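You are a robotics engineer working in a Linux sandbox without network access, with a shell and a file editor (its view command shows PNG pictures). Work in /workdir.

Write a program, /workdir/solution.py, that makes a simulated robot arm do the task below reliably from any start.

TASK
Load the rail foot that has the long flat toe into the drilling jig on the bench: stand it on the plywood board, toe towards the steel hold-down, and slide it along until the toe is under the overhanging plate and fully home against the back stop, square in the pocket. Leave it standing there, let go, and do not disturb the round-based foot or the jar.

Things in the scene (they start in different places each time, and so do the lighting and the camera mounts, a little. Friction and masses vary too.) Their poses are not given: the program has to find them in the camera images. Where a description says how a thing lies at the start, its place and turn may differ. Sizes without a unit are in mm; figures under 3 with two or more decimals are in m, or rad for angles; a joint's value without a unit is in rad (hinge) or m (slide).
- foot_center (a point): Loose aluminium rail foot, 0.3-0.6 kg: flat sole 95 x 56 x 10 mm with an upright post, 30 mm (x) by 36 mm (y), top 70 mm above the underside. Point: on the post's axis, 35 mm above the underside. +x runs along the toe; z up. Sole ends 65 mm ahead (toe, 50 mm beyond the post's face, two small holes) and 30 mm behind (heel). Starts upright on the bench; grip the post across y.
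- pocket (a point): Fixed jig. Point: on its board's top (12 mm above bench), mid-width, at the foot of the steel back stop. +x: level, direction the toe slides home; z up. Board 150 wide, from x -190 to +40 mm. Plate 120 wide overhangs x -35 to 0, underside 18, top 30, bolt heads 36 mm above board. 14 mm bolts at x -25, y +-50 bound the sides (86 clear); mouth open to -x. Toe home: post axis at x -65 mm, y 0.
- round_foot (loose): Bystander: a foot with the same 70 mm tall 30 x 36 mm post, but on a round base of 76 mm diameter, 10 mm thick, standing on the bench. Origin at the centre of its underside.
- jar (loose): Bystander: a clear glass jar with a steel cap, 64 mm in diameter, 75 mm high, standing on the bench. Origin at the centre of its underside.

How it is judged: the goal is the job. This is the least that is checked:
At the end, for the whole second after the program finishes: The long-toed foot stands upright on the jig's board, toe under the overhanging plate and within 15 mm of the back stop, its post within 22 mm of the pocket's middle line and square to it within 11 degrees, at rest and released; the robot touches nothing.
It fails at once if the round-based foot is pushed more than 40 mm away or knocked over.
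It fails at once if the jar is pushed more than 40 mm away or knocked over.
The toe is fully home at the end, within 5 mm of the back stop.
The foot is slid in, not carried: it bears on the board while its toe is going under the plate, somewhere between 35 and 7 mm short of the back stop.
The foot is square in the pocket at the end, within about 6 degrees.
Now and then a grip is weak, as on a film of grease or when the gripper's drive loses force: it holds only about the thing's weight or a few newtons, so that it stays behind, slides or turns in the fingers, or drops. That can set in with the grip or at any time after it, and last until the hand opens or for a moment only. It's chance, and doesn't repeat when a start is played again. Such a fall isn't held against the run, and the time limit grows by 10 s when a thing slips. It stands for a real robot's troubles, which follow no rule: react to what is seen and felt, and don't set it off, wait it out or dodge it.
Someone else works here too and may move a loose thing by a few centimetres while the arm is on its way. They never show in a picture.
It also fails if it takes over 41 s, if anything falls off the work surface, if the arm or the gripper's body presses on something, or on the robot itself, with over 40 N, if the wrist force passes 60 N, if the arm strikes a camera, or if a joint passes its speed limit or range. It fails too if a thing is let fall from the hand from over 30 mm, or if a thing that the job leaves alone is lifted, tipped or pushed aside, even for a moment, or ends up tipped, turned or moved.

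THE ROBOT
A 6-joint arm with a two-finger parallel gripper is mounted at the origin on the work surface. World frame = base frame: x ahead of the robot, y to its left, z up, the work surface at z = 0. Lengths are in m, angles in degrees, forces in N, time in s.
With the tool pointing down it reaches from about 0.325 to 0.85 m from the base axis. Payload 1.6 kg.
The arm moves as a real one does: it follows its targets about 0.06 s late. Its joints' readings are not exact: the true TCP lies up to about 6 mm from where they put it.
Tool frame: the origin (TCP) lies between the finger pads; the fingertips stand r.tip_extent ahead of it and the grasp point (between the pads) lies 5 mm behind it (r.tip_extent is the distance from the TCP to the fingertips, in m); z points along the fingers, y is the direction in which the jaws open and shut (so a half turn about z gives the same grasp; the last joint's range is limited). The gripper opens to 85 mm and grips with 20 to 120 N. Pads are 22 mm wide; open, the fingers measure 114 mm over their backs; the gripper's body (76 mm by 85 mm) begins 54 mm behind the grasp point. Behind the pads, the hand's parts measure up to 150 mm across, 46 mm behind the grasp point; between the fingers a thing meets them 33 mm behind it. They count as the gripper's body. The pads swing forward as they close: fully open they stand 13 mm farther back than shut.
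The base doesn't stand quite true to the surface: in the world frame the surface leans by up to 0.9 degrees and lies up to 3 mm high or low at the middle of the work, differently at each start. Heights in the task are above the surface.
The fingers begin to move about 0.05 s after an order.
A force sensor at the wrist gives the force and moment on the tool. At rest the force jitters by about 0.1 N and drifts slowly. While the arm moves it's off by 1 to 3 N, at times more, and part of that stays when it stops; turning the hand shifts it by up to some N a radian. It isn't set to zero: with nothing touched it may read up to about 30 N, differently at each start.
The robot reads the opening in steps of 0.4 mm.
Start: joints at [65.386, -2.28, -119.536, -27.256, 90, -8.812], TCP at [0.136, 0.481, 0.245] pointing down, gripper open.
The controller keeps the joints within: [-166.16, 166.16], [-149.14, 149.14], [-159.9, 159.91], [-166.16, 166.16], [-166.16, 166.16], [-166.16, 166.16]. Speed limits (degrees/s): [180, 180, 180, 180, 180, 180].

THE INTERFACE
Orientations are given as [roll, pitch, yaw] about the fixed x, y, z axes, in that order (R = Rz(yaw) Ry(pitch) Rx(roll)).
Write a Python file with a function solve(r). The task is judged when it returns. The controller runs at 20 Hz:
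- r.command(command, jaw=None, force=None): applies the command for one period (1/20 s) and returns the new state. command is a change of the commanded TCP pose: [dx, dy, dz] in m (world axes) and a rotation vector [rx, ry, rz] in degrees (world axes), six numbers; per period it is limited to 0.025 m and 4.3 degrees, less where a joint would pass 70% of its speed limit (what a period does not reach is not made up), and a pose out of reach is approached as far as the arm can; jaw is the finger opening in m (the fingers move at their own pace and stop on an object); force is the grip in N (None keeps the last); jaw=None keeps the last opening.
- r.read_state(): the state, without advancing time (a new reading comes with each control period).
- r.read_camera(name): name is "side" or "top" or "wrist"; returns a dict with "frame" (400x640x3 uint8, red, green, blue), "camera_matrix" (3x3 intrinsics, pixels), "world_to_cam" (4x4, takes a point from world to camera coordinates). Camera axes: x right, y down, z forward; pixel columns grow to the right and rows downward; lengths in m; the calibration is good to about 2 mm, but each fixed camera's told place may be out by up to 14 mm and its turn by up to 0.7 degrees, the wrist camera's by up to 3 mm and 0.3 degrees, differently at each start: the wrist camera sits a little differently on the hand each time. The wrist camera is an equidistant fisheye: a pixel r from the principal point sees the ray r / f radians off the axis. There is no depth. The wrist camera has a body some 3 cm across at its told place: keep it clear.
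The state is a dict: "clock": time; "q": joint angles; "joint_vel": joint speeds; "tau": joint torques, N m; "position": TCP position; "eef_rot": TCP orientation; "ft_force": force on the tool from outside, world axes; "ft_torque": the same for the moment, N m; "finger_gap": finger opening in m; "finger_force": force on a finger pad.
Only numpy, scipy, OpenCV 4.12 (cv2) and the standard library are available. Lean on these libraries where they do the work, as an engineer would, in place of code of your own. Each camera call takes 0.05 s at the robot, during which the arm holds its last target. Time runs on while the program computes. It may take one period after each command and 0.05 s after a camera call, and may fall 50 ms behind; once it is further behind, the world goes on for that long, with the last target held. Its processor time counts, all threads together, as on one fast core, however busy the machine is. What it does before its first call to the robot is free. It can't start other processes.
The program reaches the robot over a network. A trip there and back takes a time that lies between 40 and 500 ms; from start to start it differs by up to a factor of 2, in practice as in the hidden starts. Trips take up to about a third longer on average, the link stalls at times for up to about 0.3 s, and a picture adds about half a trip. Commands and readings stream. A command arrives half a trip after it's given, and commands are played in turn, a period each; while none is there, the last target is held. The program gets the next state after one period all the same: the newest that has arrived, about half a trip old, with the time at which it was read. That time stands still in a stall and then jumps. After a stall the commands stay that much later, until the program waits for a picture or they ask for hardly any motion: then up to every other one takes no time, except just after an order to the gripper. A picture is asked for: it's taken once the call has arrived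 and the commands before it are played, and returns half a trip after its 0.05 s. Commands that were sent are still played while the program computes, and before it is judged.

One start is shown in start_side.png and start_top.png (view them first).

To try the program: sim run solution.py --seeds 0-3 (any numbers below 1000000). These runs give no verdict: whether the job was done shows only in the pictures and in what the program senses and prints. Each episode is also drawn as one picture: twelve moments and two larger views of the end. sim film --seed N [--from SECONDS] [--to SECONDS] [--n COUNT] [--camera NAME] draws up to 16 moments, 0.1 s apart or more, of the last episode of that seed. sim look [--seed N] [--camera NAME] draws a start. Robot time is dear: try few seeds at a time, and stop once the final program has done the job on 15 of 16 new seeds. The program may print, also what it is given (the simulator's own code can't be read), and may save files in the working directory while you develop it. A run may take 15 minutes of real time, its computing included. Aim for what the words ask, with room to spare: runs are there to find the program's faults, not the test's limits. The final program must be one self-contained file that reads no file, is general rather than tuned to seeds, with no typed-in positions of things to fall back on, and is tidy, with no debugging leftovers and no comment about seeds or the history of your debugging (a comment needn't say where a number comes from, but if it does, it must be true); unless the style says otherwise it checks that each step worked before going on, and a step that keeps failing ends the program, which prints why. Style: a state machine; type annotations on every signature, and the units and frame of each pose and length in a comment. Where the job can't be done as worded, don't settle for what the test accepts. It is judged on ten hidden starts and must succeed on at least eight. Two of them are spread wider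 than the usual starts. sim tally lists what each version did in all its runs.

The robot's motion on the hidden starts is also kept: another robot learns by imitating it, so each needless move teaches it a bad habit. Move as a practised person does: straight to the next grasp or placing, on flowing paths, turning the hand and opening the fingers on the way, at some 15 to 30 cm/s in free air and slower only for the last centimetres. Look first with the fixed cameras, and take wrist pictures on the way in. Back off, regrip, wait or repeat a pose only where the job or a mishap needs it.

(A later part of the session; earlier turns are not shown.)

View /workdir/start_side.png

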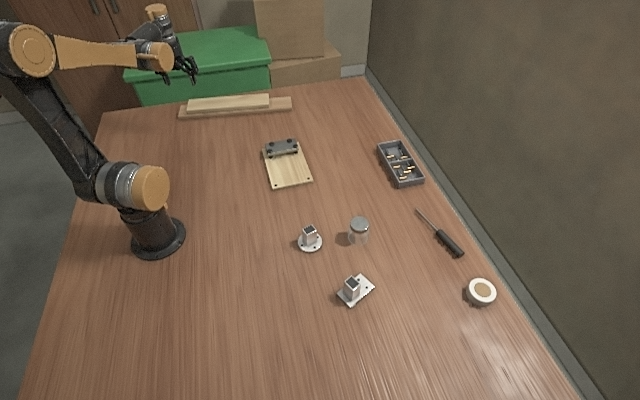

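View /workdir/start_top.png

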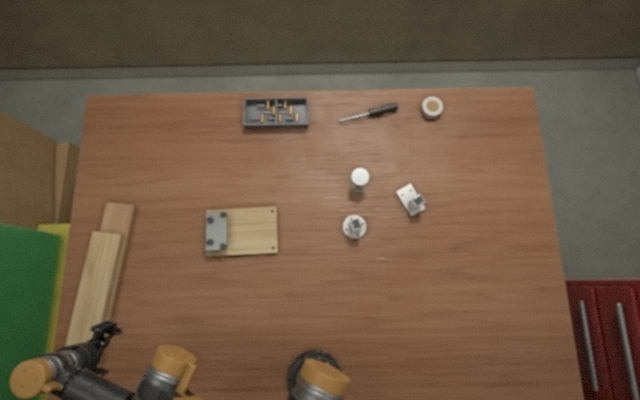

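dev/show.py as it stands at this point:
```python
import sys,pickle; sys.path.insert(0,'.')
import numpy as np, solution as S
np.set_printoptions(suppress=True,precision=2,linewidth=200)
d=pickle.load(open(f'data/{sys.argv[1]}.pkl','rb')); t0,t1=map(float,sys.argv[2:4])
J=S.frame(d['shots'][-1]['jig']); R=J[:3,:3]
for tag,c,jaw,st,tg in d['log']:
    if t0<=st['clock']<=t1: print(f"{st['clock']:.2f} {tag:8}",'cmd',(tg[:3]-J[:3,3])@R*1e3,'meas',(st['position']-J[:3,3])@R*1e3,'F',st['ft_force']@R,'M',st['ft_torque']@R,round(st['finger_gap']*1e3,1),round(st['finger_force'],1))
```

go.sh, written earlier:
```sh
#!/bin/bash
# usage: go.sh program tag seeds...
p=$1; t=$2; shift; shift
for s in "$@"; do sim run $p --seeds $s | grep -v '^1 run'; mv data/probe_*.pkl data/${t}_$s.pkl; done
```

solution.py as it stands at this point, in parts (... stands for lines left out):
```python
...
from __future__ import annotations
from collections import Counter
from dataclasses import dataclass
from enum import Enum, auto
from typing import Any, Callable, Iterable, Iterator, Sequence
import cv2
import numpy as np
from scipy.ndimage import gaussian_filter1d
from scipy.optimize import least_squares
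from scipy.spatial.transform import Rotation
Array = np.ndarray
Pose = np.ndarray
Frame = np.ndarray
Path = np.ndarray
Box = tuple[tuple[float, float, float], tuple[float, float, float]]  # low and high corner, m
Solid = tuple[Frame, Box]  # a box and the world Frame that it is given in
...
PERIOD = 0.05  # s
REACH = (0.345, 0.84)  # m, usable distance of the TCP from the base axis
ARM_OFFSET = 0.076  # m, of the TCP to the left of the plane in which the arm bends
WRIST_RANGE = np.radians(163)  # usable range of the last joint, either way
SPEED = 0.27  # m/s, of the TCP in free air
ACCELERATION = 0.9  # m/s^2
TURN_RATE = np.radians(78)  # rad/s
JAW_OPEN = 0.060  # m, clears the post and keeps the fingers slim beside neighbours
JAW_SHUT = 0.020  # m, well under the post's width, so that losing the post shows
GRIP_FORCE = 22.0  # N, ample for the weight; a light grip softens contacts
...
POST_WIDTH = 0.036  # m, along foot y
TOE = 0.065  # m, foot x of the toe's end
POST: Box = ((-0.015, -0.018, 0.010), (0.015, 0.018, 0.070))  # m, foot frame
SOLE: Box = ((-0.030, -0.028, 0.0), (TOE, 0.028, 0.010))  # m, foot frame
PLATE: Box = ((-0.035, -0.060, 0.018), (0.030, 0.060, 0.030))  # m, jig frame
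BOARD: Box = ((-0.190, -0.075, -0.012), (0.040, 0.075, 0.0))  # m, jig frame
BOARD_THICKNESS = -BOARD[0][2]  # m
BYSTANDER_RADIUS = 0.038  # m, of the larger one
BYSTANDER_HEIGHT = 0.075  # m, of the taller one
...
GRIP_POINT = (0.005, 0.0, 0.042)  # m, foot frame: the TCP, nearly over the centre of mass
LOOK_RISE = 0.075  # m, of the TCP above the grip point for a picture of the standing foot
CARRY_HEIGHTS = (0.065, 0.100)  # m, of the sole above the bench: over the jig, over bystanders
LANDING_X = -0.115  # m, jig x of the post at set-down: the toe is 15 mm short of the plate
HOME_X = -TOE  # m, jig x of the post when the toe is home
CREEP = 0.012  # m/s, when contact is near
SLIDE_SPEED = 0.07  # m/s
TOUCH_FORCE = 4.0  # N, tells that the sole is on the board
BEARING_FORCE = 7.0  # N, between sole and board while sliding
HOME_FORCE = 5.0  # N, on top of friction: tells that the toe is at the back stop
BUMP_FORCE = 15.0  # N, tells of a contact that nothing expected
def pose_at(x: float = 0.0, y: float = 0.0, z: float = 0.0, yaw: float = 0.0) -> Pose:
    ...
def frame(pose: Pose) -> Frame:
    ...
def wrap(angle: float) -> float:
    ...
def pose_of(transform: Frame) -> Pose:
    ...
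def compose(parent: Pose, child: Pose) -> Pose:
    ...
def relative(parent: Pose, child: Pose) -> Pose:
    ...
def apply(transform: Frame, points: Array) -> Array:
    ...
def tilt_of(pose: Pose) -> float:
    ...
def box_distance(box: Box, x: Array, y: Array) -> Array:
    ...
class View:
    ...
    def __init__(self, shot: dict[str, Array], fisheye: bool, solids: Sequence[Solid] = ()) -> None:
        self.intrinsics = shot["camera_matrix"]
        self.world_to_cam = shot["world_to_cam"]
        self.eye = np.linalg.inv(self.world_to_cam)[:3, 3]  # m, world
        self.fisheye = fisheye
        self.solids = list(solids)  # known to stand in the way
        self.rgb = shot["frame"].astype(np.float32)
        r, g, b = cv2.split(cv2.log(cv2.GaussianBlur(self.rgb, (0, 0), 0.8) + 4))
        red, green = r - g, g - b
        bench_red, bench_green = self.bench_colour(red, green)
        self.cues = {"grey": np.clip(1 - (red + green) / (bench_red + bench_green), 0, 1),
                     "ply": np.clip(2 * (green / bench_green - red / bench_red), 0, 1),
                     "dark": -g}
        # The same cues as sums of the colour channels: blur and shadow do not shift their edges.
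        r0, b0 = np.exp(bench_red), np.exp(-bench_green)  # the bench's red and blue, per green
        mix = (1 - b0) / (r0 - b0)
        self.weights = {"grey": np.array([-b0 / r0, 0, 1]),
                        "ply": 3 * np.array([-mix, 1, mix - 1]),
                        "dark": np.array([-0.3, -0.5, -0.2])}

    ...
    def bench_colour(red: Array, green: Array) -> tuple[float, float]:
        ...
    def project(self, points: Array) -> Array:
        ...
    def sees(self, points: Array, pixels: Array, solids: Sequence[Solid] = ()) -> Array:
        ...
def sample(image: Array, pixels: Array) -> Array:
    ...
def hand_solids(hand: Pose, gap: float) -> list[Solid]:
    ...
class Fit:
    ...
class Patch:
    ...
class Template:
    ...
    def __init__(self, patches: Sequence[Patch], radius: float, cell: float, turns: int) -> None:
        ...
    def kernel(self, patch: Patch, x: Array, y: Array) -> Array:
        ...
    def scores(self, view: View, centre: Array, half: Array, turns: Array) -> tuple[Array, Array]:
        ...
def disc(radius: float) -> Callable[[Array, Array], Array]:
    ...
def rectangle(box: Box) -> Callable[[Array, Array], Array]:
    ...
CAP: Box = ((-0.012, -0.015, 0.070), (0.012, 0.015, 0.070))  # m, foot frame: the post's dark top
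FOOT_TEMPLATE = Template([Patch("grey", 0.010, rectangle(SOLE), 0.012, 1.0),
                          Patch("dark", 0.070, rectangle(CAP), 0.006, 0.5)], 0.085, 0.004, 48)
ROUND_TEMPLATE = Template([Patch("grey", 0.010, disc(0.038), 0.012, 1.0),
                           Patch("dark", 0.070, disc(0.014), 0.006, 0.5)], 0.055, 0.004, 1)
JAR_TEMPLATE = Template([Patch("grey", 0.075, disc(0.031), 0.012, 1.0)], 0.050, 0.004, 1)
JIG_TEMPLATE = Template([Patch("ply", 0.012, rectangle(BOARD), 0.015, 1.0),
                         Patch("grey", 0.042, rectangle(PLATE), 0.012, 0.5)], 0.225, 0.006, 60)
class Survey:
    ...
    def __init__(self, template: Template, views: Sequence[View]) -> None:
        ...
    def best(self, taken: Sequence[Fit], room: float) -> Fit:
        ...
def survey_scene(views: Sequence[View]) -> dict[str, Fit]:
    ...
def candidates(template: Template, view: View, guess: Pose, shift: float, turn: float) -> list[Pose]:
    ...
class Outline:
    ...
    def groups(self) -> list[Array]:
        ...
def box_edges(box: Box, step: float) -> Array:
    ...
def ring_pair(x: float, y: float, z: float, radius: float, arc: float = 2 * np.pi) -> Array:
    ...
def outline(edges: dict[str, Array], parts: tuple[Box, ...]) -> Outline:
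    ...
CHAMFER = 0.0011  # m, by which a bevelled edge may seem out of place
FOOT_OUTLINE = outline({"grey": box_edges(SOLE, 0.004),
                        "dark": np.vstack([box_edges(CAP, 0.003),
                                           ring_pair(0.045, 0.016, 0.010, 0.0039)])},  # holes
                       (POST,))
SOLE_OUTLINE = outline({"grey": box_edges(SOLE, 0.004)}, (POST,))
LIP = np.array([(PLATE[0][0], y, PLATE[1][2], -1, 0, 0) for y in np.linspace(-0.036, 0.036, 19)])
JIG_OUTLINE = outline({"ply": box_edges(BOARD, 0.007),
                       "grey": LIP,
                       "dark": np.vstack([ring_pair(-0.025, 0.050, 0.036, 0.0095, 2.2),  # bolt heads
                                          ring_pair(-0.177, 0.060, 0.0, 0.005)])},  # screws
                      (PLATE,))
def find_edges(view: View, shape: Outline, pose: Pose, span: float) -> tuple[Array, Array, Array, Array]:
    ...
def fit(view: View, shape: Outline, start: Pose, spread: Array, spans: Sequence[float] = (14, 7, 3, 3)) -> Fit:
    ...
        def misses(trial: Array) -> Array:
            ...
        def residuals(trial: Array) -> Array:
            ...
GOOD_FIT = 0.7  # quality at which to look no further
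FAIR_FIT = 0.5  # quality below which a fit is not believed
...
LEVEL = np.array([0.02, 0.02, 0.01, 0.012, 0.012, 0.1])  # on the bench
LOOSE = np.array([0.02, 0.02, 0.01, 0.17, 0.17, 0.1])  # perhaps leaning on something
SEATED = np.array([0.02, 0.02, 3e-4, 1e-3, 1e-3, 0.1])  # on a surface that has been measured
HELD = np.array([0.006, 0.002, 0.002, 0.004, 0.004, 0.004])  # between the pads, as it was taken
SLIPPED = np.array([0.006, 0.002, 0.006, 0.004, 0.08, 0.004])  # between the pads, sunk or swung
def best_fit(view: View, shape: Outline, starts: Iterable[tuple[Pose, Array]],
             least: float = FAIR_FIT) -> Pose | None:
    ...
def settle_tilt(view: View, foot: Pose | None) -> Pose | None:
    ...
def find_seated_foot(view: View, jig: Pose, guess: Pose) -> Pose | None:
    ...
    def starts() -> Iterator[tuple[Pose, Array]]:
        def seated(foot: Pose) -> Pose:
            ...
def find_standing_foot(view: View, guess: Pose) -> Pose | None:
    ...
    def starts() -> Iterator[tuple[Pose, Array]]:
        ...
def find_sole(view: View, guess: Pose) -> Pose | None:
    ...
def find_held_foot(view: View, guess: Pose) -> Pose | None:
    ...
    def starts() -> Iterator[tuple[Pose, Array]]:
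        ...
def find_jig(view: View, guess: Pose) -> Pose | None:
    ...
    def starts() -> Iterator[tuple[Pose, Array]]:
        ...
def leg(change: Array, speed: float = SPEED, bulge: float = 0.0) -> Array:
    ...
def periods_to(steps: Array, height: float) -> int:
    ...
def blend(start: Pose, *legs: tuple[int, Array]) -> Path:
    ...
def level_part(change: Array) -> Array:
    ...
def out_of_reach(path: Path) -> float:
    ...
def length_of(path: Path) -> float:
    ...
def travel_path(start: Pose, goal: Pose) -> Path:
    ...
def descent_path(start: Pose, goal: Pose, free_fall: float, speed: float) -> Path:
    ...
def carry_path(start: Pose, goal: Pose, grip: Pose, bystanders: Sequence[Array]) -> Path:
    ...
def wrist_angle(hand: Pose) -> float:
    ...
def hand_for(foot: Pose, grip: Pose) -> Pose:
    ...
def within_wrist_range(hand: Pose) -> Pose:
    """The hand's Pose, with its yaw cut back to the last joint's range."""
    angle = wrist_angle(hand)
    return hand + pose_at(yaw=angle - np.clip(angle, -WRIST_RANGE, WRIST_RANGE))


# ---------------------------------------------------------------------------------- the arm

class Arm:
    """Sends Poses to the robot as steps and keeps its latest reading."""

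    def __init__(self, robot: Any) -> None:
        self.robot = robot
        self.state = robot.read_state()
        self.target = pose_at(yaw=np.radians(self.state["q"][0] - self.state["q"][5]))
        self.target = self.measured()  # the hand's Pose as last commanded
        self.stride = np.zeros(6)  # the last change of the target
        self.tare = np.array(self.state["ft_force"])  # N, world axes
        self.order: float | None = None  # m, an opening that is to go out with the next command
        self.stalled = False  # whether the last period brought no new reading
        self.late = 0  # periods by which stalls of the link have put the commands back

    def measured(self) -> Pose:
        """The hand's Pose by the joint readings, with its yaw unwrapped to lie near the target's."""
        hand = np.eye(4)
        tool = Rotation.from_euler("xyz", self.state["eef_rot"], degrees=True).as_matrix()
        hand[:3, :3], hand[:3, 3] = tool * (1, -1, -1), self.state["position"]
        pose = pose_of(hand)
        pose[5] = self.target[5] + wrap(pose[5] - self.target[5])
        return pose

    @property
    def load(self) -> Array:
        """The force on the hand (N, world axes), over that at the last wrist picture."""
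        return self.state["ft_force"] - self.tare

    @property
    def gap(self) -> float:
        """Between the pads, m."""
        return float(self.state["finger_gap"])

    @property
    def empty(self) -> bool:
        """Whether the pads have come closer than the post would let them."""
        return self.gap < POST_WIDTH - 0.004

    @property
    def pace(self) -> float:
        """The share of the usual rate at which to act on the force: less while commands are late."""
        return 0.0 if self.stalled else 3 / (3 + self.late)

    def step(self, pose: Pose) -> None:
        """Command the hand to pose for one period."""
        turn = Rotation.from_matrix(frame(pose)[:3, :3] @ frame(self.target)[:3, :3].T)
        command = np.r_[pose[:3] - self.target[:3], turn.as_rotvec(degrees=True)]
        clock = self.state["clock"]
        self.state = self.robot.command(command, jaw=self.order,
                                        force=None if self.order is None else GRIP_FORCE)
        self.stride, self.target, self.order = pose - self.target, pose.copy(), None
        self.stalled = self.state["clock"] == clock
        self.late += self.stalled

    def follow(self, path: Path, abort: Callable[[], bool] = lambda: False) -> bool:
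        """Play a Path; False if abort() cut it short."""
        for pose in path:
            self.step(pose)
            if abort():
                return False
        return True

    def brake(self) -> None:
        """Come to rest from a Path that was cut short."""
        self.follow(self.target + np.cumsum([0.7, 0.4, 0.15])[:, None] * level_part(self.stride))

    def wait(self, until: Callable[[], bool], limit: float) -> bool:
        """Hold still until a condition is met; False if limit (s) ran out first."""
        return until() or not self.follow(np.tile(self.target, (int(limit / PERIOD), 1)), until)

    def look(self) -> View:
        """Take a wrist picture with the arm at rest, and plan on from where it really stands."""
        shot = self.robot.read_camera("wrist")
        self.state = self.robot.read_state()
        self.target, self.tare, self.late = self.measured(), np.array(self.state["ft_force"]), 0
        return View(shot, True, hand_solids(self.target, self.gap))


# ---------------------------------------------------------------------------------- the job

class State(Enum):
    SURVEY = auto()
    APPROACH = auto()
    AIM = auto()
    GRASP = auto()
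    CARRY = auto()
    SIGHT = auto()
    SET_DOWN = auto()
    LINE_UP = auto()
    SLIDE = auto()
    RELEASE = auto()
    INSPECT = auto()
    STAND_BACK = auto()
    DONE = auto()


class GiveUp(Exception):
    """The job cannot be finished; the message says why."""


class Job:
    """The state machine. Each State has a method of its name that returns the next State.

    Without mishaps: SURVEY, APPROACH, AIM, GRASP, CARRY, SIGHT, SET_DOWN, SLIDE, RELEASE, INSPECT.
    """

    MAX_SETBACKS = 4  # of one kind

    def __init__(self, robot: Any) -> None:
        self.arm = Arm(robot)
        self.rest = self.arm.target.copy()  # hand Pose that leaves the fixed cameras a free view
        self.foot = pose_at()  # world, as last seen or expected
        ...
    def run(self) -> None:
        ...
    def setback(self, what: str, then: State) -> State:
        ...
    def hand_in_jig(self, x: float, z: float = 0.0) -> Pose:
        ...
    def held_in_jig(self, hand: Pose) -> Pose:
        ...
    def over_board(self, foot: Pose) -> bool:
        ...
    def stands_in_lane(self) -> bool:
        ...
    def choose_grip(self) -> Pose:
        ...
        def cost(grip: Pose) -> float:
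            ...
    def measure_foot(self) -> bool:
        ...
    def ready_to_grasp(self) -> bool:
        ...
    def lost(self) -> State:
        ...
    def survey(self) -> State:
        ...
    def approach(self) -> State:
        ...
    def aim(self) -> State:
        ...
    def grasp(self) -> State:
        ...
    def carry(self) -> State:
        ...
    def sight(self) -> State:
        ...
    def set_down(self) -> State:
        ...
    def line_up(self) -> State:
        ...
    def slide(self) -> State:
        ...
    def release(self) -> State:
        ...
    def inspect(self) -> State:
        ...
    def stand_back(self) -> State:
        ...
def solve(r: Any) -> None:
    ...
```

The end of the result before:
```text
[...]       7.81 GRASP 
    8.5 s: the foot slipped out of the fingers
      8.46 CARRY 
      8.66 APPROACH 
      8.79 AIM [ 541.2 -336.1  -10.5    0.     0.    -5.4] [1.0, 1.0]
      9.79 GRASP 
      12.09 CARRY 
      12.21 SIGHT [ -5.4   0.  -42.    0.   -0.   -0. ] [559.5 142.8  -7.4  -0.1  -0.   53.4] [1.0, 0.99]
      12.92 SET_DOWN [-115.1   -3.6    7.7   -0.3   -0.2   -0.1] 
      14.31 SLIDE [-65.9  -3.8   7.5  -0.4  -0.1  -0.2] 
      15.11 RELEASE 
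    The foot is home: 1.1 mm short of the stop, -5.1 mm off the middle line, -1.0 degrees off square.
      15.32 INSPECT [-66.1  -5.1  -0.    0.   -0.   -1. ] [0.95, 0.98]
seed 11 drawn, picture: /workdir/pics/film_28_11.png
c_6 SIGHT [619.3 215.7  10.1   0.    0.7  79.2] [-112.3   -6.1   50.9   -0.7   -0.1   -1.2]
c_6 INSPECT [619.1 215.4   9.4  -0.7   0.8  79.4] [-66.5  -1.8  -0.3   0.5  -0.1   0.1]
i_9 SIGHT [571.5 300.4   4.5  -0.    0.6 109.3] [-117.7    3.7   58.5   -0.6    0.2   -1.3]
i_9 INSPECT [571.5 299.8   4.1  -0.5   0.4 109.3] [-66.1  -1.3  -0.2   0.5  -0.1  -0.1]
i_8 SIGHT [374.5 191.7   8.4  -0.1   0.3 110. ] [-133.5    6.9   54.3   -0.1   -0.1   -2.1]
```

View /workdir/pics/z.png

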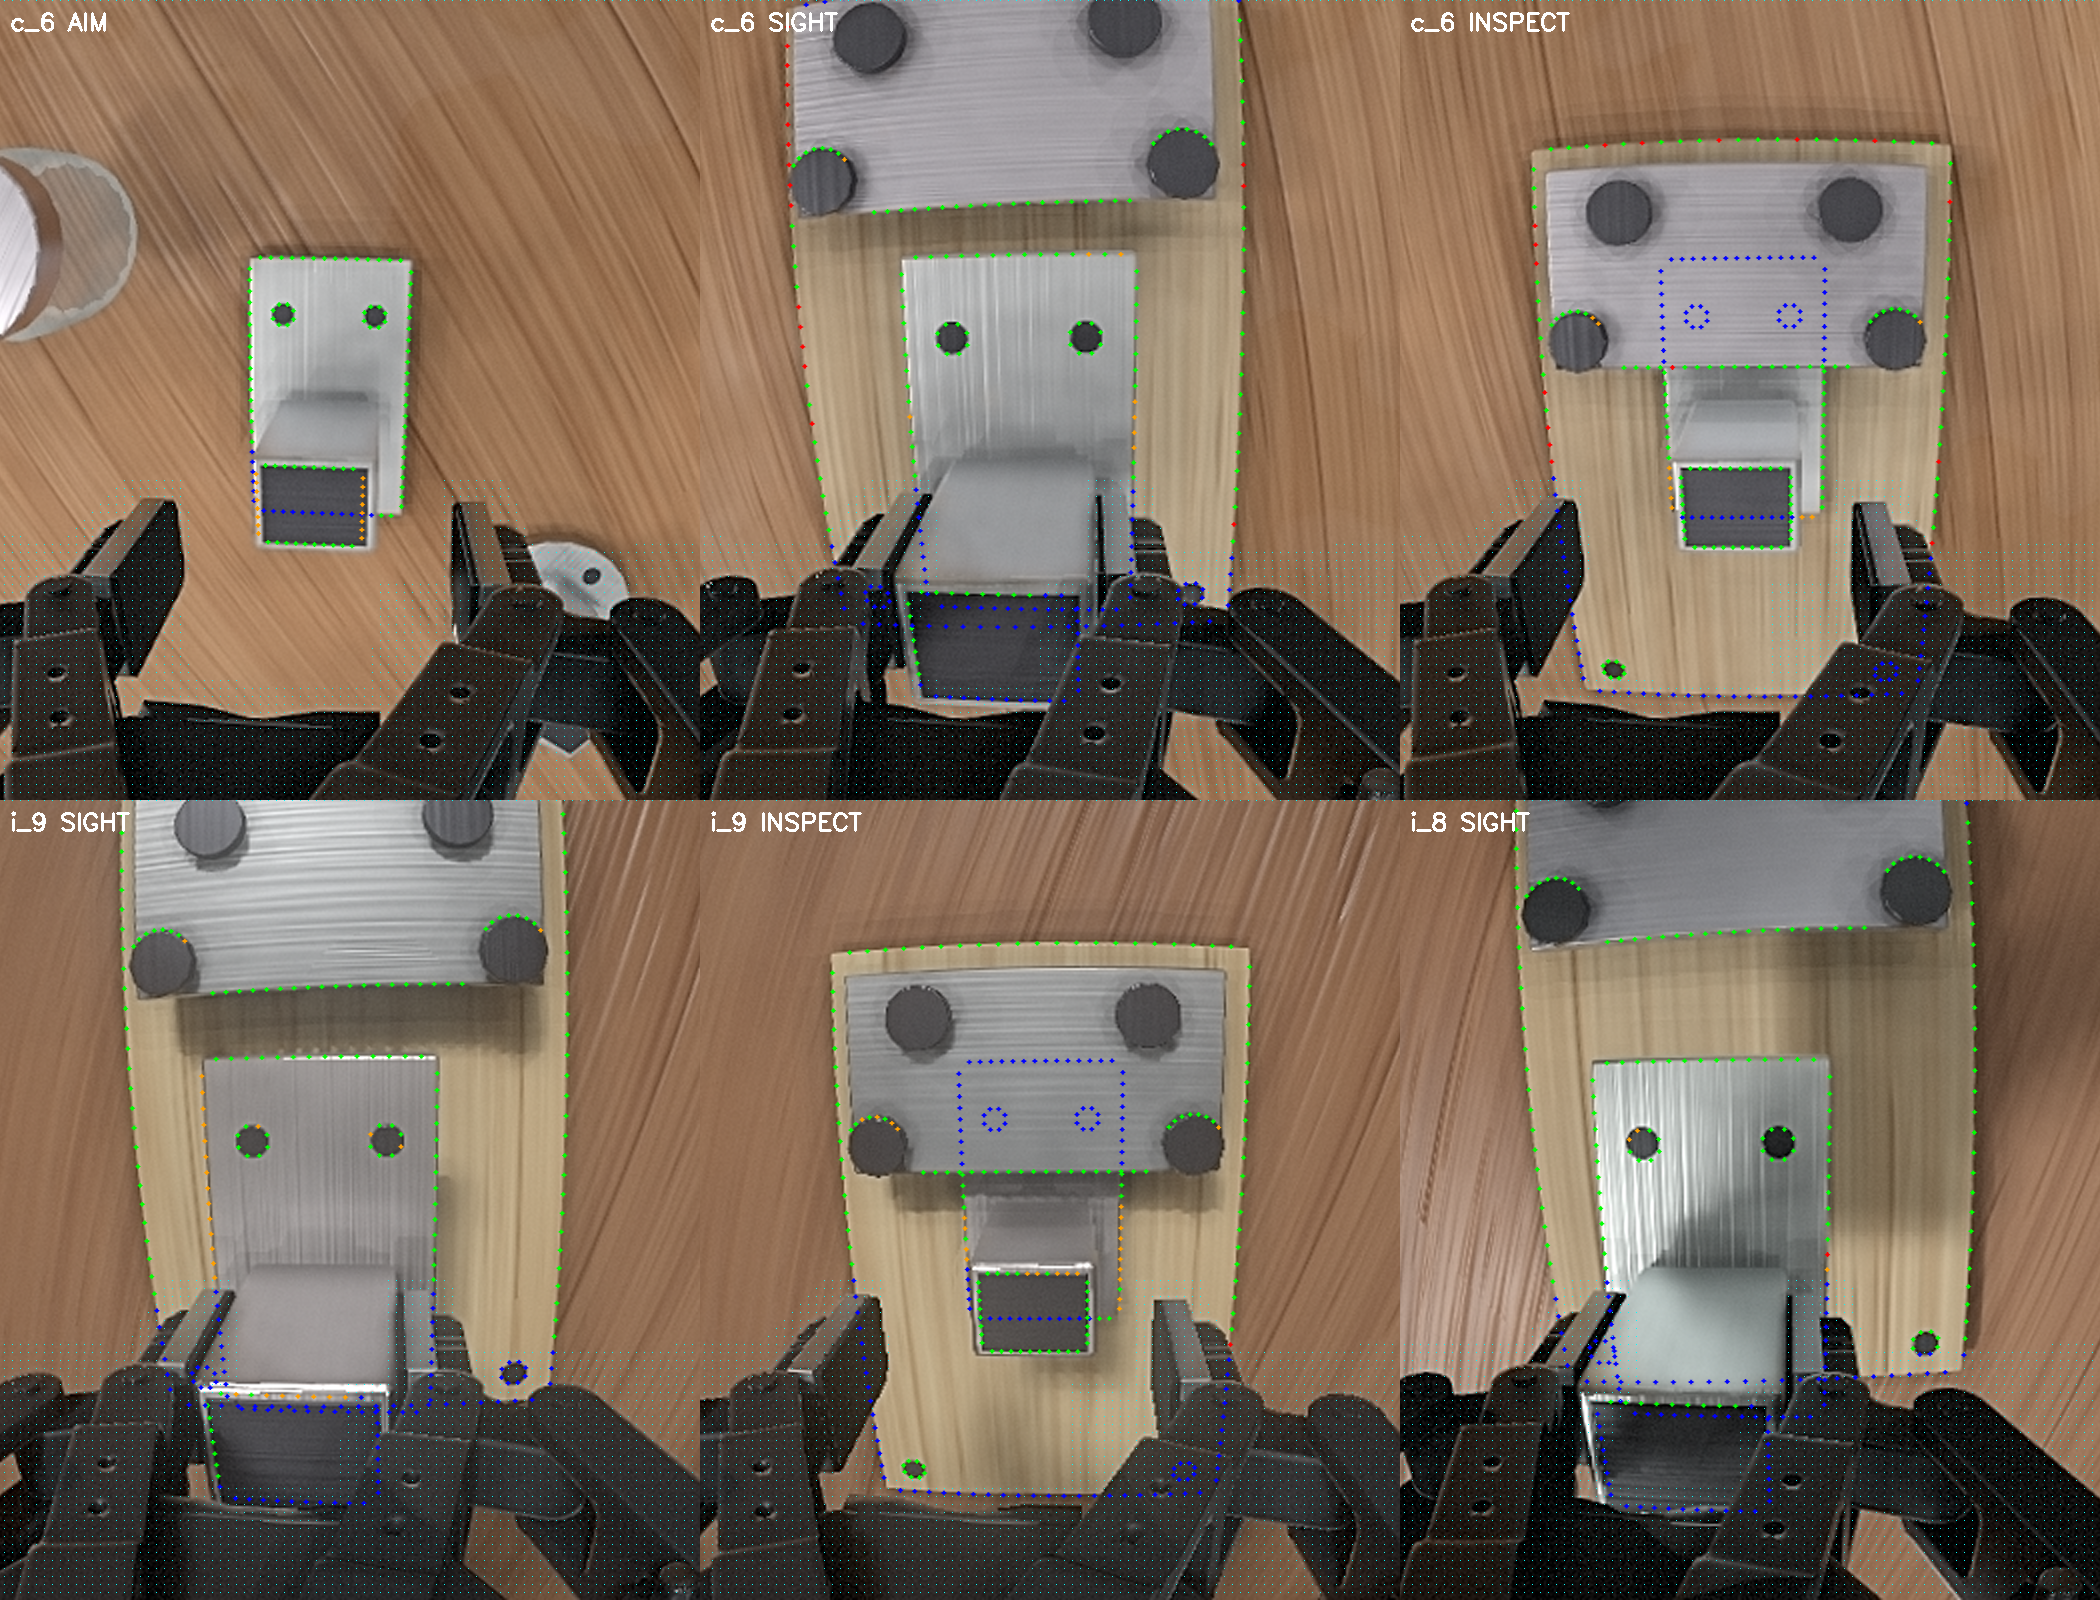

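```bash
cd /workdir; python3 dev/show.py f_11 5.6 6.6; echo; python3 dev/show.py f_11 7.6 8.5; echo; python3 dev/show.py f_11 9.6 10.5; echo;  python3 dev/show.py f_11 12.6 13.4; sim film --seed 11 --from 5.6 --to 10.6 --n 16 --camera wrist; sim tally
```

```text
5.64 GRASP    cmd [-388.76 -279.96   38.1 ] meas [-388.71 -280.65   38.04] F [ 0.28  7.02 -3.31] M [0.   0.01 0.06] 54.3 0.0
5.69 GRASP    cmd [-388.76 -279.96   38.1 ] meas [-388.73 -280.82   38.07] F [-0.11  6.61 -2.78] M [-0.01  0.02  0.07] 46.7 0.0
5.73 GRASP    cmd [-388.76 -279.96   38.1 ] meas [-388.74 -280.88   38.13] F [ 0.11  6.62 -2.52] M [0.   0.03 0.06] 40.7 0.0
5.79 GRASP    cmd [-388.76 -279.96   38.1 ] meas [-388.06 -280.91   38.26] F [-1.79  7.94  2.64] M [0.09 0.05 0.05] 35.8 26.0
5.83 CARRY    cmd [-388.76 -279.96   38.1 ] meas [-387.9  -280.91   38.28] F [-0.64  6.64 -0.9 ] M [-0.06 -0.03  0.06] 35.8 25.3
5.89 CARRY    cmd [-388.76 -279.96   38.25] meas [-387.96 -280.93   38.21] F [ 0.14  5.54 -0.66] M [-0.12 -0.05  0.06] 35.8 25.4
5.94 CARRY    cmd [-388.76 -279.96   39.59] meas [-388.19 -280.9    38.22] F [-0.    4.65 -1.7 ] M [-0.27  0.    0.06] 35.8 25.3
5.98 CARRY    cmd [-388.76 -279.96   43.07] meas [-388.35 -280.18   38.31] F [ 0.06  5.92 -5.84] M [-0.19  0.04  0.09] 35.8 24.9
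6.04 CARRY    cmd [-388.77 -279.97   49.21] meas [-388.97 -278.74   40.64] F [-0.91  6.7  -8.16] M [-0.02  0.02  0.09] 35.8 24.8
6.08 CARRY    cmd [-388.77 -279.98   58.02] meas [-389.09 -278.55   45.49] F [-0.19  7.67 -6.59] M [-0.09  0.16  0.06] 35.8 24.8
6.14 CARRY    cmd [-388.78 -279.99   68.97] meas [-389.11 -278.34   55.56] F [-0.58  4.75 -6.  ] M [-0.12  0.18  0.05] 35.8 22.2
6.19 CARRY    cmd [-388.8  -280.01   81.11] meas [-389.1  -277.92   66.12] F [-0.24  6.65 -4.89] M [-0.08  0.13  0.07] 35.4 22.2
6.24 CARRY    cmd [-388.81 -280.02   93.4 ] meas [-389.06 -278.01   78.23] F [-0.08  5.46 -5.56] M [-0.    0.01  0.05] 35.1 22.2
6.28 CARRY    cmd [-388.7  -279.92  105.69] meas [-389.   -278.3    88.83] F [ 0.33  6.31 -4.08] M [0.   0.03 0.05] 31.7 0.0
6.34 CARRY    cmd [-387.72 -278.9   117.82] meas [-389.04 -278.68  104.05] F [-1.52  4.7  -3.72] M [-0.03  0.02  0.06] 22.6 0.0
6.38 CARRY    cmd [-387.02 -278.18  117.83] meas [-388.76 -279.13  113.95] F [-1.33  6.89 -0.07] M [0.   0.04 0.07] 20.0 0.0
6.44 CARRY    cmd [-386.62 -277.77  117.83] meas [-387.55 -279.24  118.47] F [-0.32  7.06 -1.99] M [0.03 0.02 0.05] 20.0 0.0
6.48 APPROACH cmd [-386.47 -277.61  117.83] meas [-386.54 -278.49  117.91] F [ 0.27  7.51 -3.34] M [-0.    0.03  0.06] 20.0 0.0
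6.54 APPROACH cmd [-386.8  -277.31  118.36] meas [-385.38 -277.83  117.31] F [ 0.22  6.71 -2.7 ] M [-0.01  0.04  0.06] 20.0 0.0
6.59 APPROACH cmd [-388.71 -275.51  120.77] meas [-385.62 -276.79  117.4 ] F [ 1.21  6.64 -3.26] M [-0.03 -0.01  0.04] 26.0 0.0

7.62 GRASP    cmd [-390.65 -278.6    38.49] meas [-389.69 -278.83   40.32] F [ 0.24  7.53 -3.51] M [-0.01  0.01  0.04] 59.9 0.0
7.66 GRASP    cmd [-390.65 -278.6    38.35] meas [-390.29 -278.85   39.2 ] F [ 0.7   7.18 -2.89] M [0.01 0.01 0.04] 55.4 0.0
7.71 GRASP    cmd [-390.65 -278.6    38.35] meas [-389.94 -279.02   39.05] F [ 0.45  6.76 -2.52] M [-0.01 -0.01  0.05] 47.9 0.0
7.77 GRASP    cmd [-390.65 -278.6    38.35] meas [-389.85 -279.12   39.16] F [ 0.19  6.61 -2.38] M [-0.01  0.02  0.05] 39.2 0.0
7.81 GRASP    cmd [-390.65 -278.6    38.35] meas [-389.64 -279.23   39.34] F [-1.09  4.83 -1.08] M [-0.3   0.03  0.07] 35.8 25.5
7.87 CARRY    cmd [-390.65 -278.6    38.35] meas [-389.47 -279.23   39.33] F [-0.82  6.56 -0.6 ] M [-0.09 -0.01  0.07] 35.8 25.7
7.92 CARRY    cmd [-390.65 -278.6    38.51] meas [-389.5  -279.27   39.3 ] F [-0.98  6.26 -2.34] M [-0.02 -0.01  0.05] 35.8 25.5
7.97 CARRY    cmd [-390.65 -278.61   39.84] meas [-389.48 -279.24   39.33] F [-0.35  6.64 -1.19] M [-0.06  0.02  0.04] 35.8 25.5
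8.02 CARRY    cmd [-390.66 -278.61   43.31] meas [-389.52 -278.44   39.41] F [ 0.02  6.38 -7.37] M [-0.1   0.01  0.06] 35.8 24.9
8.07 CARRY    cmd [-390.66 -278.62   49.45] meas [-389.78 -276.95   41.18] F [-0.81  7.27 -9.18] M [0.03 0.03 0.05] 35.8 24.8
8.11 CARRY    cmd [-390.67 -278.63   58.24] meas [-389.8  -276.66   45.81] F [ 0.73  6.89 -9.5 ] M [0.01 0.01 0.07] 35.8 24.8
8.17 CARRY    cmd [-390.68 -278.64   69.16] meas [-389.84 -276.43   55.81] F [ 0.78  5.58 -7.87] M [-0.01  0.02  0.06] 35.8 22.4
8.21 CARRY    cmd [-390.69 -278.65   81.27] meas [-389.86 -276.06   64.45] F [ 0.02  6.79 -6.81] M [0.   0.04 0.05] 35.4 22.4
8.27 CARRY    cmd [-390.7  -278.67   93.53] meas [-389.86 -276.12   78.42] F [-0.69  5.87 -7.32] M [0.02 0.02 0.04] 35.1 22.3
8.31 CARRY    cmd [-390.6  -278.56  105.79] meas [-389.84 -276.54   89.13] F [ 0.57  5.63 -3.19] M [0.   0.02 0.05] 31.7 0.0
8.37 CARRY    cmd [-389.61 -277.55  117.9 ] meas [-389.65 -277.23  104.75] F [-1.62  5.44 -1.36] M [-0.05  0.04  0.06] 22.2 0.0
8.42 CARRY    cmd [-388.9  -276.84  117.9 ] meas [-388.76 -277.96  116.19] F [-0.83  6.8   1.87] M [-0.04  0.03  0.07] 20.0 0.0
8.46 CARRY    cmd [-388.5  -276.43  117.9 ] meas [-387.57 -277.92  119.23] F [-0.05  6.99 -0.9 ] M [0.02 0.03 0.05] 20.0 0.0

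9.64 GRASP    cmd [-392.75 -275.25   38.17] meas [-392.73 -275.18   38.56] F [ 0.51  6.56 -3.08] M [-0.02  0.02  0.07] 52.8 0.0
9.69 GRASP    cmd [-392.75 -275.25   38.17] meas [-392.61 -275.36   38.61] F [ 0.17  6.63 -2.48] M [-0.    0.03  0.06] 45.6 0.0
9.74 GRASP    cmd [-392.75 -275.25   38.17] meas [-391.67 -275.44   38.69] F [ 3.87  7.3  -3.5 ] M [-0.05 -0.3   0.08] 38.1 0.0
9.79 GRASP    cmd [-392.75 -275.25   38.17] meas [-391.4  -275.49   38.85] F [-0.62  7.05 -2.28] M [-0.01 -0.02  0.05] 35.8 24.8
9.84 CARRY    cmd [-392.75 -275.25   38.17] meas [-391.23 -275.49   38.83] F [-0.59  6.75 -1.79] M [-0.04  0.    0.05] 35.8 25.0
9.89 CARRY    cmd [-392.75 -275.25   38.32] meas [-391.28 -275.52   38.81] F [ 0.22  7.42 -1.51] M [0.06 0.01 0.07] 35.8 25.0
9.94 CARRY    cmd [-392.75 -275.25   39.66] meas [-391.33 -275.52   38.81] F [ 0.21  5.58 -1.75] M [-0.24  0.05  0.07] 35.8 25.0
9.99 CARRY    cmd [-392.76 -275.25   43.14] meas [-391.28 -274.77   38.97] F [ 0.46  5.7  -6.7 ] M [-0.25 -0.    0.05] 35.8 24.6
10.04 CARRY    cmd [-392.76 -275.26   49.28] meas [-391.44 -273.2    40.62] F [  0.38   7.61 -10.  ] M [0.12 0.02 0.06] 35.8 24.3
10.09 CARRY    cmd [-392.77 -275.27   58.08] meas [-391.96 -272.68   46.25] F [ 1.77  5.54 -8.8 ] M [0.06 0.02 0.06] 35.8 24.3
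10.14 CARRY    cmd [-392.78 -275.28   69.02] meas [-392.03 -272.51   55.05] F [ 1.82  5.93 -8.16] M [-0.02  0.01  0.05] 35.8 24.3
10.19 CARRY    cmd [-392.79 -275.3    81.15] meas [-391.97 -272.04   65.52] F [-0.03  6.77 -9.33] M [0.02 0.02 0.06] 35.8 24.3
10.24 CARRY    cmd [-392.8  -275.31   93.43] meas [-392.03 -272.12   77.58] F [ 1.49  4.96 -9.  ] M [0.   0.03 0.04] 35.8 24.3
10.29 CARRY    cmd [-392.7  -275.21  105.72] meas [-392.08 -272.47   90.28] F [-0.14  5.19 -7.9 ] M [-0.03  0.06  0.06] 35.8 24.4
10.34 CARRY    cmd [-391.7  -274.21  117.85] meas [-391.88 -272.45  102.85] F [-0.77  5.33 -8.13] M [-0.09  0.09  0.06] 35.8 24.4
10.38 CARRY    cmd [-389.08 -271.59  128.79] meas [-391.12 -271.76  113.06] F [-1.9   6.58 -7.34] M [-0.12  0.14  0.06] 35.8 24.4
10.44 CARRY    cmd [-384.46 -266.96  137.61] meas [-388.29 -269.49  126.48] F [ 0.04  7.01 -5.92] M [-0.14  0.17  0.05] 35.8 24.4
10.49 CARRY    cmd [-377.82 -260.31  143.76] meas [-383.73 -265.98  136.54] F [ 0.18  3.99 -6.04] M [-0.22  0.19  0.05] 35.8 24.4

12.61 SET_DOWN cmd [-109.66   -0.12   82.56] meas [-109.14   -2.5    90.92] F [-1.38  4.24 -6.67] M [0.01 0.06 0.05] 35.8 24.4
12.66 SET_DOWN cmd [-109.65   -0.12   75.17] meas [-109.5    -2.56   83.27] F [-0.84  5.62 -7.85] M [-0.01  0.09  0.06] 35.8 24.3
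12.72 SET_DOWN cmd [-109.65   -0.11   67.78] meas [-109.85   -2.84   74.55] F [-1.25  4.71 -7.95] M [0.03 0.06 0.05] 35.8 24.3
12.77 SET_DOWN cmd [-109.64   -0.1    60.39] meas [-110.04   -3.05   67.14] F [-0.61  4.38 -8.03] M [-0.03  0.1   0.05] 35.8 24.3
12.82 SET_DOWN cmd [-109.64   -0.09   53.65] meas [-109.88   -2.81   59.85] F [-0.19  5.06 -6.89] M [0.03 0.06 0.03] 35.8 24.3
12.86 SET_DOWN cmd [-109.63   -0.09   48.5 ] meas [-110.09   -2.71   54.33] F [-0.45  4.94 -8.19] M [0.01 0.06 0.05] 35.8 24.3
12.92 SET_DOWN cmd [-109.63   -0.08   45.4 ] meas [-109.76   -3.44   49.71] F [-7.64 10.27 19.74] M [1.7  1.11 0.17] 35.8 27.7
12.97 SLIDE    cmd [-109.63   -0.08   44.15] meas [-108.13   -4.84   49.64] F [-8.32 12.83 32.56] M [2.56 1.7  0.25] 35.8 31.6
13.02 SLIDE    cmd [-108.38   -0.08   44.45] meas [-107.46   -5.44   49.65] F [-8.93 12.65 33.15] M [2.57 1.72 0.2 ] 35.8 32.1
13.07 SLIDE    cmd [-105.88   -0.08   44.75] meas [-106.71   -5.83   49.77] F [-9.63  8.71 23.49] M [1.37 1.59 0.19] 35.8 29.6
13.11 SLIDE    cmd [-102.38   -0.08   45.06] meas [-105.04   -6.06   49.81] F [-9.16  5.56 18.44] M [0.63 1.41 0.15] 35.8 28.2
13.11 SLIDE    cmd [-98.88  -0.08  45.36] meas [-105.04   -6.06   49.81] F [-9.16  5.56 18.44] M [0.63 1.41 0.15] 35.8 28.2
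13.11 SLIDE    cmd [-95.38  -0.08  45.66] meas [-105.04   -6.06   49.81] F [-9.16  5.56 18.44] M [0.63 1.41 0.15] 35.8 28.2
13.27 SLIDE    cmd [-91.88  -0.08  45.67] meas [-98.73  -5.79  49.77] F [-8.53  4.94 15.31] M [0.5  1.36 0.16] 35.8 27.6
13.32 SLIDE    cmd [-88.38  -0.08  45.67] meas [-96.88  -5.75  49.76] F [-6.66  4.45 11.78] M [0.35 1.08 0.14] 35.8 27.2
13.37 SLIDE    cmd [-84.88  -0.08  45.85] meas [-93.65  -5.66  49.75] F [-5.7   4.47 11.29] M [0.39 0.99 0.13] 35.8 27.2
picture: /workdir/pics/part_1_11.png
version 1, dev/probe.py: 1 runs, on seeds 1; peak wrist force 0 N, highest fall 0 mm, largest shift of a thing to be left alone 0 mm
version 2, dev/probe.py: 12 runs, on seeds 0-11; peak wrist force 0 N, highest fall 0 mm, largest shift of a thing to be left alone 0 mm
version 3, dev/probe2.py: 3 runs, on seeds 2-3,7; peak wrist force 4 N, highest fall 0 mm, largest shift of a thing to be left alone 0 mm
version 4, dev/logged.py: 4 runs, on seeds 1-3,7; peak wrist force 61 N, highest fall 0 mm, largest shift of a thing to be left alone 0 mm
version 5, dev/logged.py: 4 runs, on seeds 0,4-6; peak wrist force 20 N, highest fall 0 mm, largest shift of a thing to be left alone 0 mm
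version 6, dev/inject.py: 3 runs, on seeds 8-10; peak wrist force 24 N, highest fall 39 mm, largest shift of a thing to be left alone 0 mm
version 7, dev/fuse.py: 1 runs, on seeds 11; peak wrist force 36 N, highest fall 0 mm, largest shift of a thing to be left alone 0 mm
The program as it stands hasn't run.
```

View /workdir/pics/part_1_11.png

```bash
cd /workdir; sed -i 's/"ply": 3 \* np.array/"ply": 4.5 * np.array/; s/MAX_SETBACKS = 4/MAX_SETBACKS = 5/' solution.py; python3 dev/resid.py c_6 c_4 b_3 i_9 b_2| grep -E 'JIG|HELD' | cut -c1-80; dev/go.sh dev/logged.py d 20 21 22 23 24 25
```

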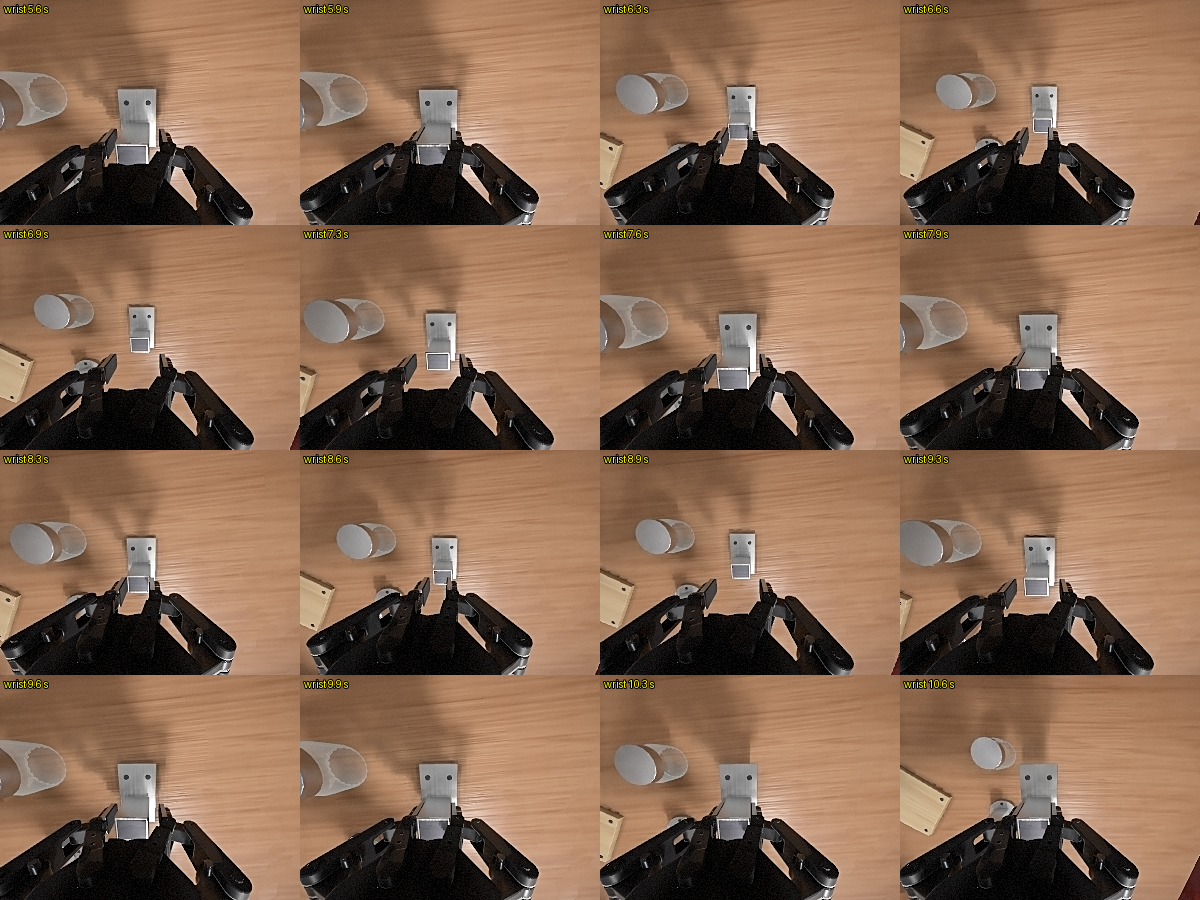

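```text
c_6 HELD [-0.2 -1.1 -3.  -0.  -0.   0. ] [1.0] d10+x:0.5 d10-x:-0.4 d10y:0.1 d70
c_6 JIG  [619.2 215.8  10.5   0.2   0.7  79.3] [0.91] d36+x:-0.2 d36y:-0.1 g30-x
c_6 JIG2 [619.3 215.4   9.4  -0.6   1.3  79.3] [0.99] d0y:-0.1 d36+x:-0.0 d36y:0
c_4 HELD [ 1.1 -0.1 -0.8 -0.  -0.1 -0. ] [0.91] d10+x:0.8 d10-x:-0.9 d10y:0.0 d7
c_4 JIG  [631.1 212.    5.1  -0.    0.6  57.5] [0.99] d36+x:-0.2 d36y:-0.0 g30-x
c_4 JIG2 [631.1 211.2   4.5  -0.5   1.3  57.6] [0.9] d0y:-0.0 d36+x:0.2 d36y:1.0
b_3 HELD [-2.9  0.4  0.5 -0.  -0.1  0.1] [1.0] d10+x:0.7 d10-x:-0.8 d10y:-0.1 d7
b_3 JIG  [546.9  85.9   6.3   0.1  -0.2  94.7] [0.48, 0.96] d0y:-0.3 d36+x:-0.5 
b_3 JIG2 [546.7  85.1   5.6  -0.2  -0.1  94.8] [0.97] d0y:-0.1 d36+x:0.3 d36y:1.
i_9 HELD [ 0.1 -1.2 -2.4 -0.1  0.1 -0.1] [0.85] d10+x:-0.8 d10-x:0.8 d10y:0.2 d7
i_9 JIG  [571.5 300.4   4.5  -0.    0.6 109.3] [1.0] d36+x:-0.7 d36y:0.7 g30-x:-
i_9 JIG2 [571.7 299.9   4.   -0.5   0.9 109.3] [0.98] d0y:0.1 d36+x:0.2 d36y:1.6
b_2 HELD [ 0.8  0.3 -0.4 -0.  -0.1  0.1] [0.68] d70+x:0.9 d70-x:1.3 g10-x:-0.5 g
b_2 JIG  [504.1 295.6   7.9   0.1   0.   58.1] [1.0] d0+x:-0.3 d0-x:-0.0 d0y:0.1
b_2 JIG2 [504.1 295.2   7.8   0.4   0.2  58.1] [0.9] d0+x:-0.4 d0-x:0.2 d0y:-0.0
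seed 20: ran (12.07 s, 0.49 s of it while the program computed)
  peaks (forces smoothed over 0.04 s; joint_speed as a share of its limit): {'wrist_N': 15.57, 'joint_speed': 0.31}; upsets: ['foot was moved 26 mm at 3.4 s']
  printed:
      0.00 SURVEY [ 628.1 -159.8    0.     0.     0.     7.5] [558.  230.2  12.    0.    0.   90. ] 
      4.13 APPROACH 
      4.42 AIM [ 600.8 -136.9   -3.3    0.     0.     5.8] [1.0, 1.0]
      5.47 GRASP 
      7.22 CARRY 
      7.37 SIGHT [ -5.   -0.3 -42.    0.   -0.   -0. ] [559.4 247.2   6.1  -0.6   0.   90.3] [0.96, 0.31, 0.96]
      8.53 SET_DOWN [-115.8   -1.5   -0.6   -0.3   -0.5   -0.2] 
      9.84 SLIDE [-65.3  -1.2  -0.9  -0.3  -0.4  -0.1] 
      10.59 RELEASE 
    The foot is home: 1.0 mm short of the stop, -0.9 mm off the middle line, -0.3 degrees off square.
      10.74 INSPECT [-66.   -0.9  -0.1   0.   -0.   -0.3] [0.93, 0.92]
seed 20 drawn, picture: /workdir/pics/film_29_20.png
seed 21: ran (15.27 s, 0.57 s of it while the program computed)
  peaks (forces smoothed over 0.04 s; joint_speed as a share of its limit): {'wrist_N': 30.56, 'joint_speed': 0.55}
  printed:
      0.00 SURVEY [ 596.1 -364.4    0.     0.     0.    45. ] [555.9 206.8  12.    0.    0.   54. ] 
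      4.78 APPROACH 
    5.0 s: the foot is not where it was expected
      4.97 AIM [ 618.8 -336.    -4.3    0.     0.  -133.2] [0.44, 0.66, 0.96, 0.96]
      5.50 APPROACH 
      5.68 AIM [ 618.7 -336.2   -4.4    0.     0.  -133.3] [0.96, 0.94]
      6.68 GRASP 
      9.72 CARRY 
      9.97 SIGHT [   5.1   -0.6  -42.    -0.    -0.  -180. ] [551.  215.7   8.   -0.2   0.2  58.1] [0.96, 1.0]
      11.18 SET_DOWN [-115.9   -1.7   -0.8   -0.3   -0.2   -0.1] 
      12.93 SLIDE [-62.4  -1.4  -2.4  -0.2  -0.2  -0.1] 
      13.73 RELEASE 
    The foot is home: -0.6 mm short of the stop, -0.7 mm off the middle line, 0.2 degrees off square.
      13.93 INSPECT [-64.4  -0.7   0.   -0.    0.    0.2] [0.98, 0.78]
seed 21 drawn, picture: /workdir/pics/film_30_21.png
seed 22: ran (12.66 s, 0.58 s of it while the program computed)
  peaks (forces smoothed over 0.04 s; joint_speed as a share of its limit): {'wrist_N': 10.01, 'joint_speed': 0.3}
  printed:
      0.00 SURVEY [ 518.  -276.7    0.     0.     0.   112.5] [540. 168.  12.   0.   0. 102.] 
      4.29 APPROACH 
      4.41 AIM [ 522.8 -275.3   -8.4    0.     0.   113.2] [1.0, 0.92]
      5.61 GRASP 
      7.67 CARRY 
      8.01 SIGHT [ -4.3  -0.1 -42.    0.   -0.   -0. ] [548.8 171.3   3.7   0.    0.2 100.2] [0.91, 1.0]
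      9.11 SET_DOWN [-115.8   -1.3   -0.4   -0.5    0.1   -0. ] 
      10.36 SLIDE [-65.2  -0.8  -0.7  -0.4   0.1  -0. ] 
      11.11 RELEASE 
    The foot is home: -0.4 mm short of the stop, 0.0 mm off the middle line, -0.2 degrees off square.
      11.23 INSPECT [-64.6   0.   -0.   -0.5  -0.5  -0.2] [0.95, 0.68, 0.68, 0.21, 0.83, 0.62]
seed 22 drawn, picture: /workdir/pics/film_31_22.png
seed 23: ran (13.07 s, 0.46 s of it while the program computed)
  peaks (forces smoothed over 0.04 s; joint_speed as a share of its limit): {'wrist_N': 25.71, 'joint_speed': 0.55}; upsets: ['foot was moved 27 mm at 3.6 s']
  printed:
      0.00 SURVEY [ 576.4 -317.2    0.     0.     0.  -172.5] [529.7 245.1  12.    0.    0.   60. ] 
      4.47 APPROACH 
      4.62 AIM [ 603.3 -296.4    0.1    0.     0.  -174.3] [1.0, 1.0]
      5.72 GRASP 
      8.28 CARRY 
      8.60 SIGHT [   2.5   -1.5  -42.     0.     0.  -180. ] [538.3 258.1  10.4  -0.1   0.1  59.7] [0.69, 0.35, 1.0]
      9.61 SET_DOWN [-114.2   -0.6   -0.9   -0.2   -0.1    0.1] 
      10.86 SLIDE [-63.9   0.3  -1.5  -0.1  -0.    0.2] 
      11.61 RELEASE 
    The foot is home: -0.0 mm short of the stop, 0.1 mm off the middle line, -0.4 degrees off square.
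      11.75 INSPECT [-65.    0.1  -0.1  -0.   -0.   -0.4] [0.97, 1.0]
seed 23 drawn, picture: /workdir/pics/film_32_23.png
seed 24: ran (11.27 s, 0.46 s of it while the program computed)
  peaks (forces smoothed over 0.04 s; joint_speed as a share of its limit): {'wrist_N': 20.28, 'joint_speed': 0.36}; upsets: ['foot was moved 35 mm at 2.8 s']
  printed:
      0.00 SURVEY [ 425.5 -101.4    0.     0.     0.     7.5] [410.1 251.6  12.    0.    0.   90. ] 
      3.57 APPROACH 
      3.73 AIM [ 399.9 -119.1   -9.3    0.     0.     2.6] [1.0, 1.0]
      4.77 GRASP 
      6.58 CARRY 
      6.72 SIGHT [ -4.4   2.8 -42.   -0.   -0.    0. ] [408.8 268.7   8.8   0.3   0.   89.2] [1.0, 0.51, 0.99]
      7.94 SET_DOWN [-114.    -1.3   -2.1   -0.2    0.3    0.1] 
      9.04 SLIDE [-67.3  -1.6  -2.3  -0.2   0.5   0. ] 
      9.78 RELEASE 
    The foot is home: 1.3 mm short of the stop, -1.8 mm off the middle line, -0.7 degrees off square.
      9.93 INSPECT [-66.3  -1.8  -0.1   0.   -0.   -0.7] [0.98, 0.94]
seed 24 drawn, picture: /workdir/pics/film_33_24.png
seed 25: ran (11.93 s, 0.47 s of it while the program computed)
  peaks (forces smoothed over 0.04 s; joint_speed as a share of its limit): {'wrist_N': 12.6, 'joint_speed': 0.53}
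  printed:
      0.00 SURVEY [ 518.8 -128.9    0.     0.     0.   135. ] [506.3 206.8  12.    0.    0.   78. ] 
      3.78 APPROACH 
      3.92 AIM [ 519.1 -137.9   -6.2    0.     0.   137.7] [1.0, 1.0]
      4.92 GRASP 
      6.47 CARRY 
      6.59 SIGHT [ -5.    2.6 -42.    0.    0.    0. ] [510.6 202.9   7.   -0.1   0.4  78.8] [0.93, 0.98]
      8.24 SET_DOWN [-114.5   -2.4   -0.1   -0.8   -0.2    0. ] 
      9.65 SLIDE [-65.6  -2.1  -1.   -0.7  -0.1  -0. ] 
      10.45 RELEASE 
    The foot is home: 1.1 mm short of the stop, -2.3 mm off the middle line, -0.2 degrees off square.
      10.61 INSPECT [-66.1  -2.3  -0.1   0.   -0.   -0.2] [0.94, 0.98]
seed 25 drawn, picture: /workdir/pics/film_34_25.png
```

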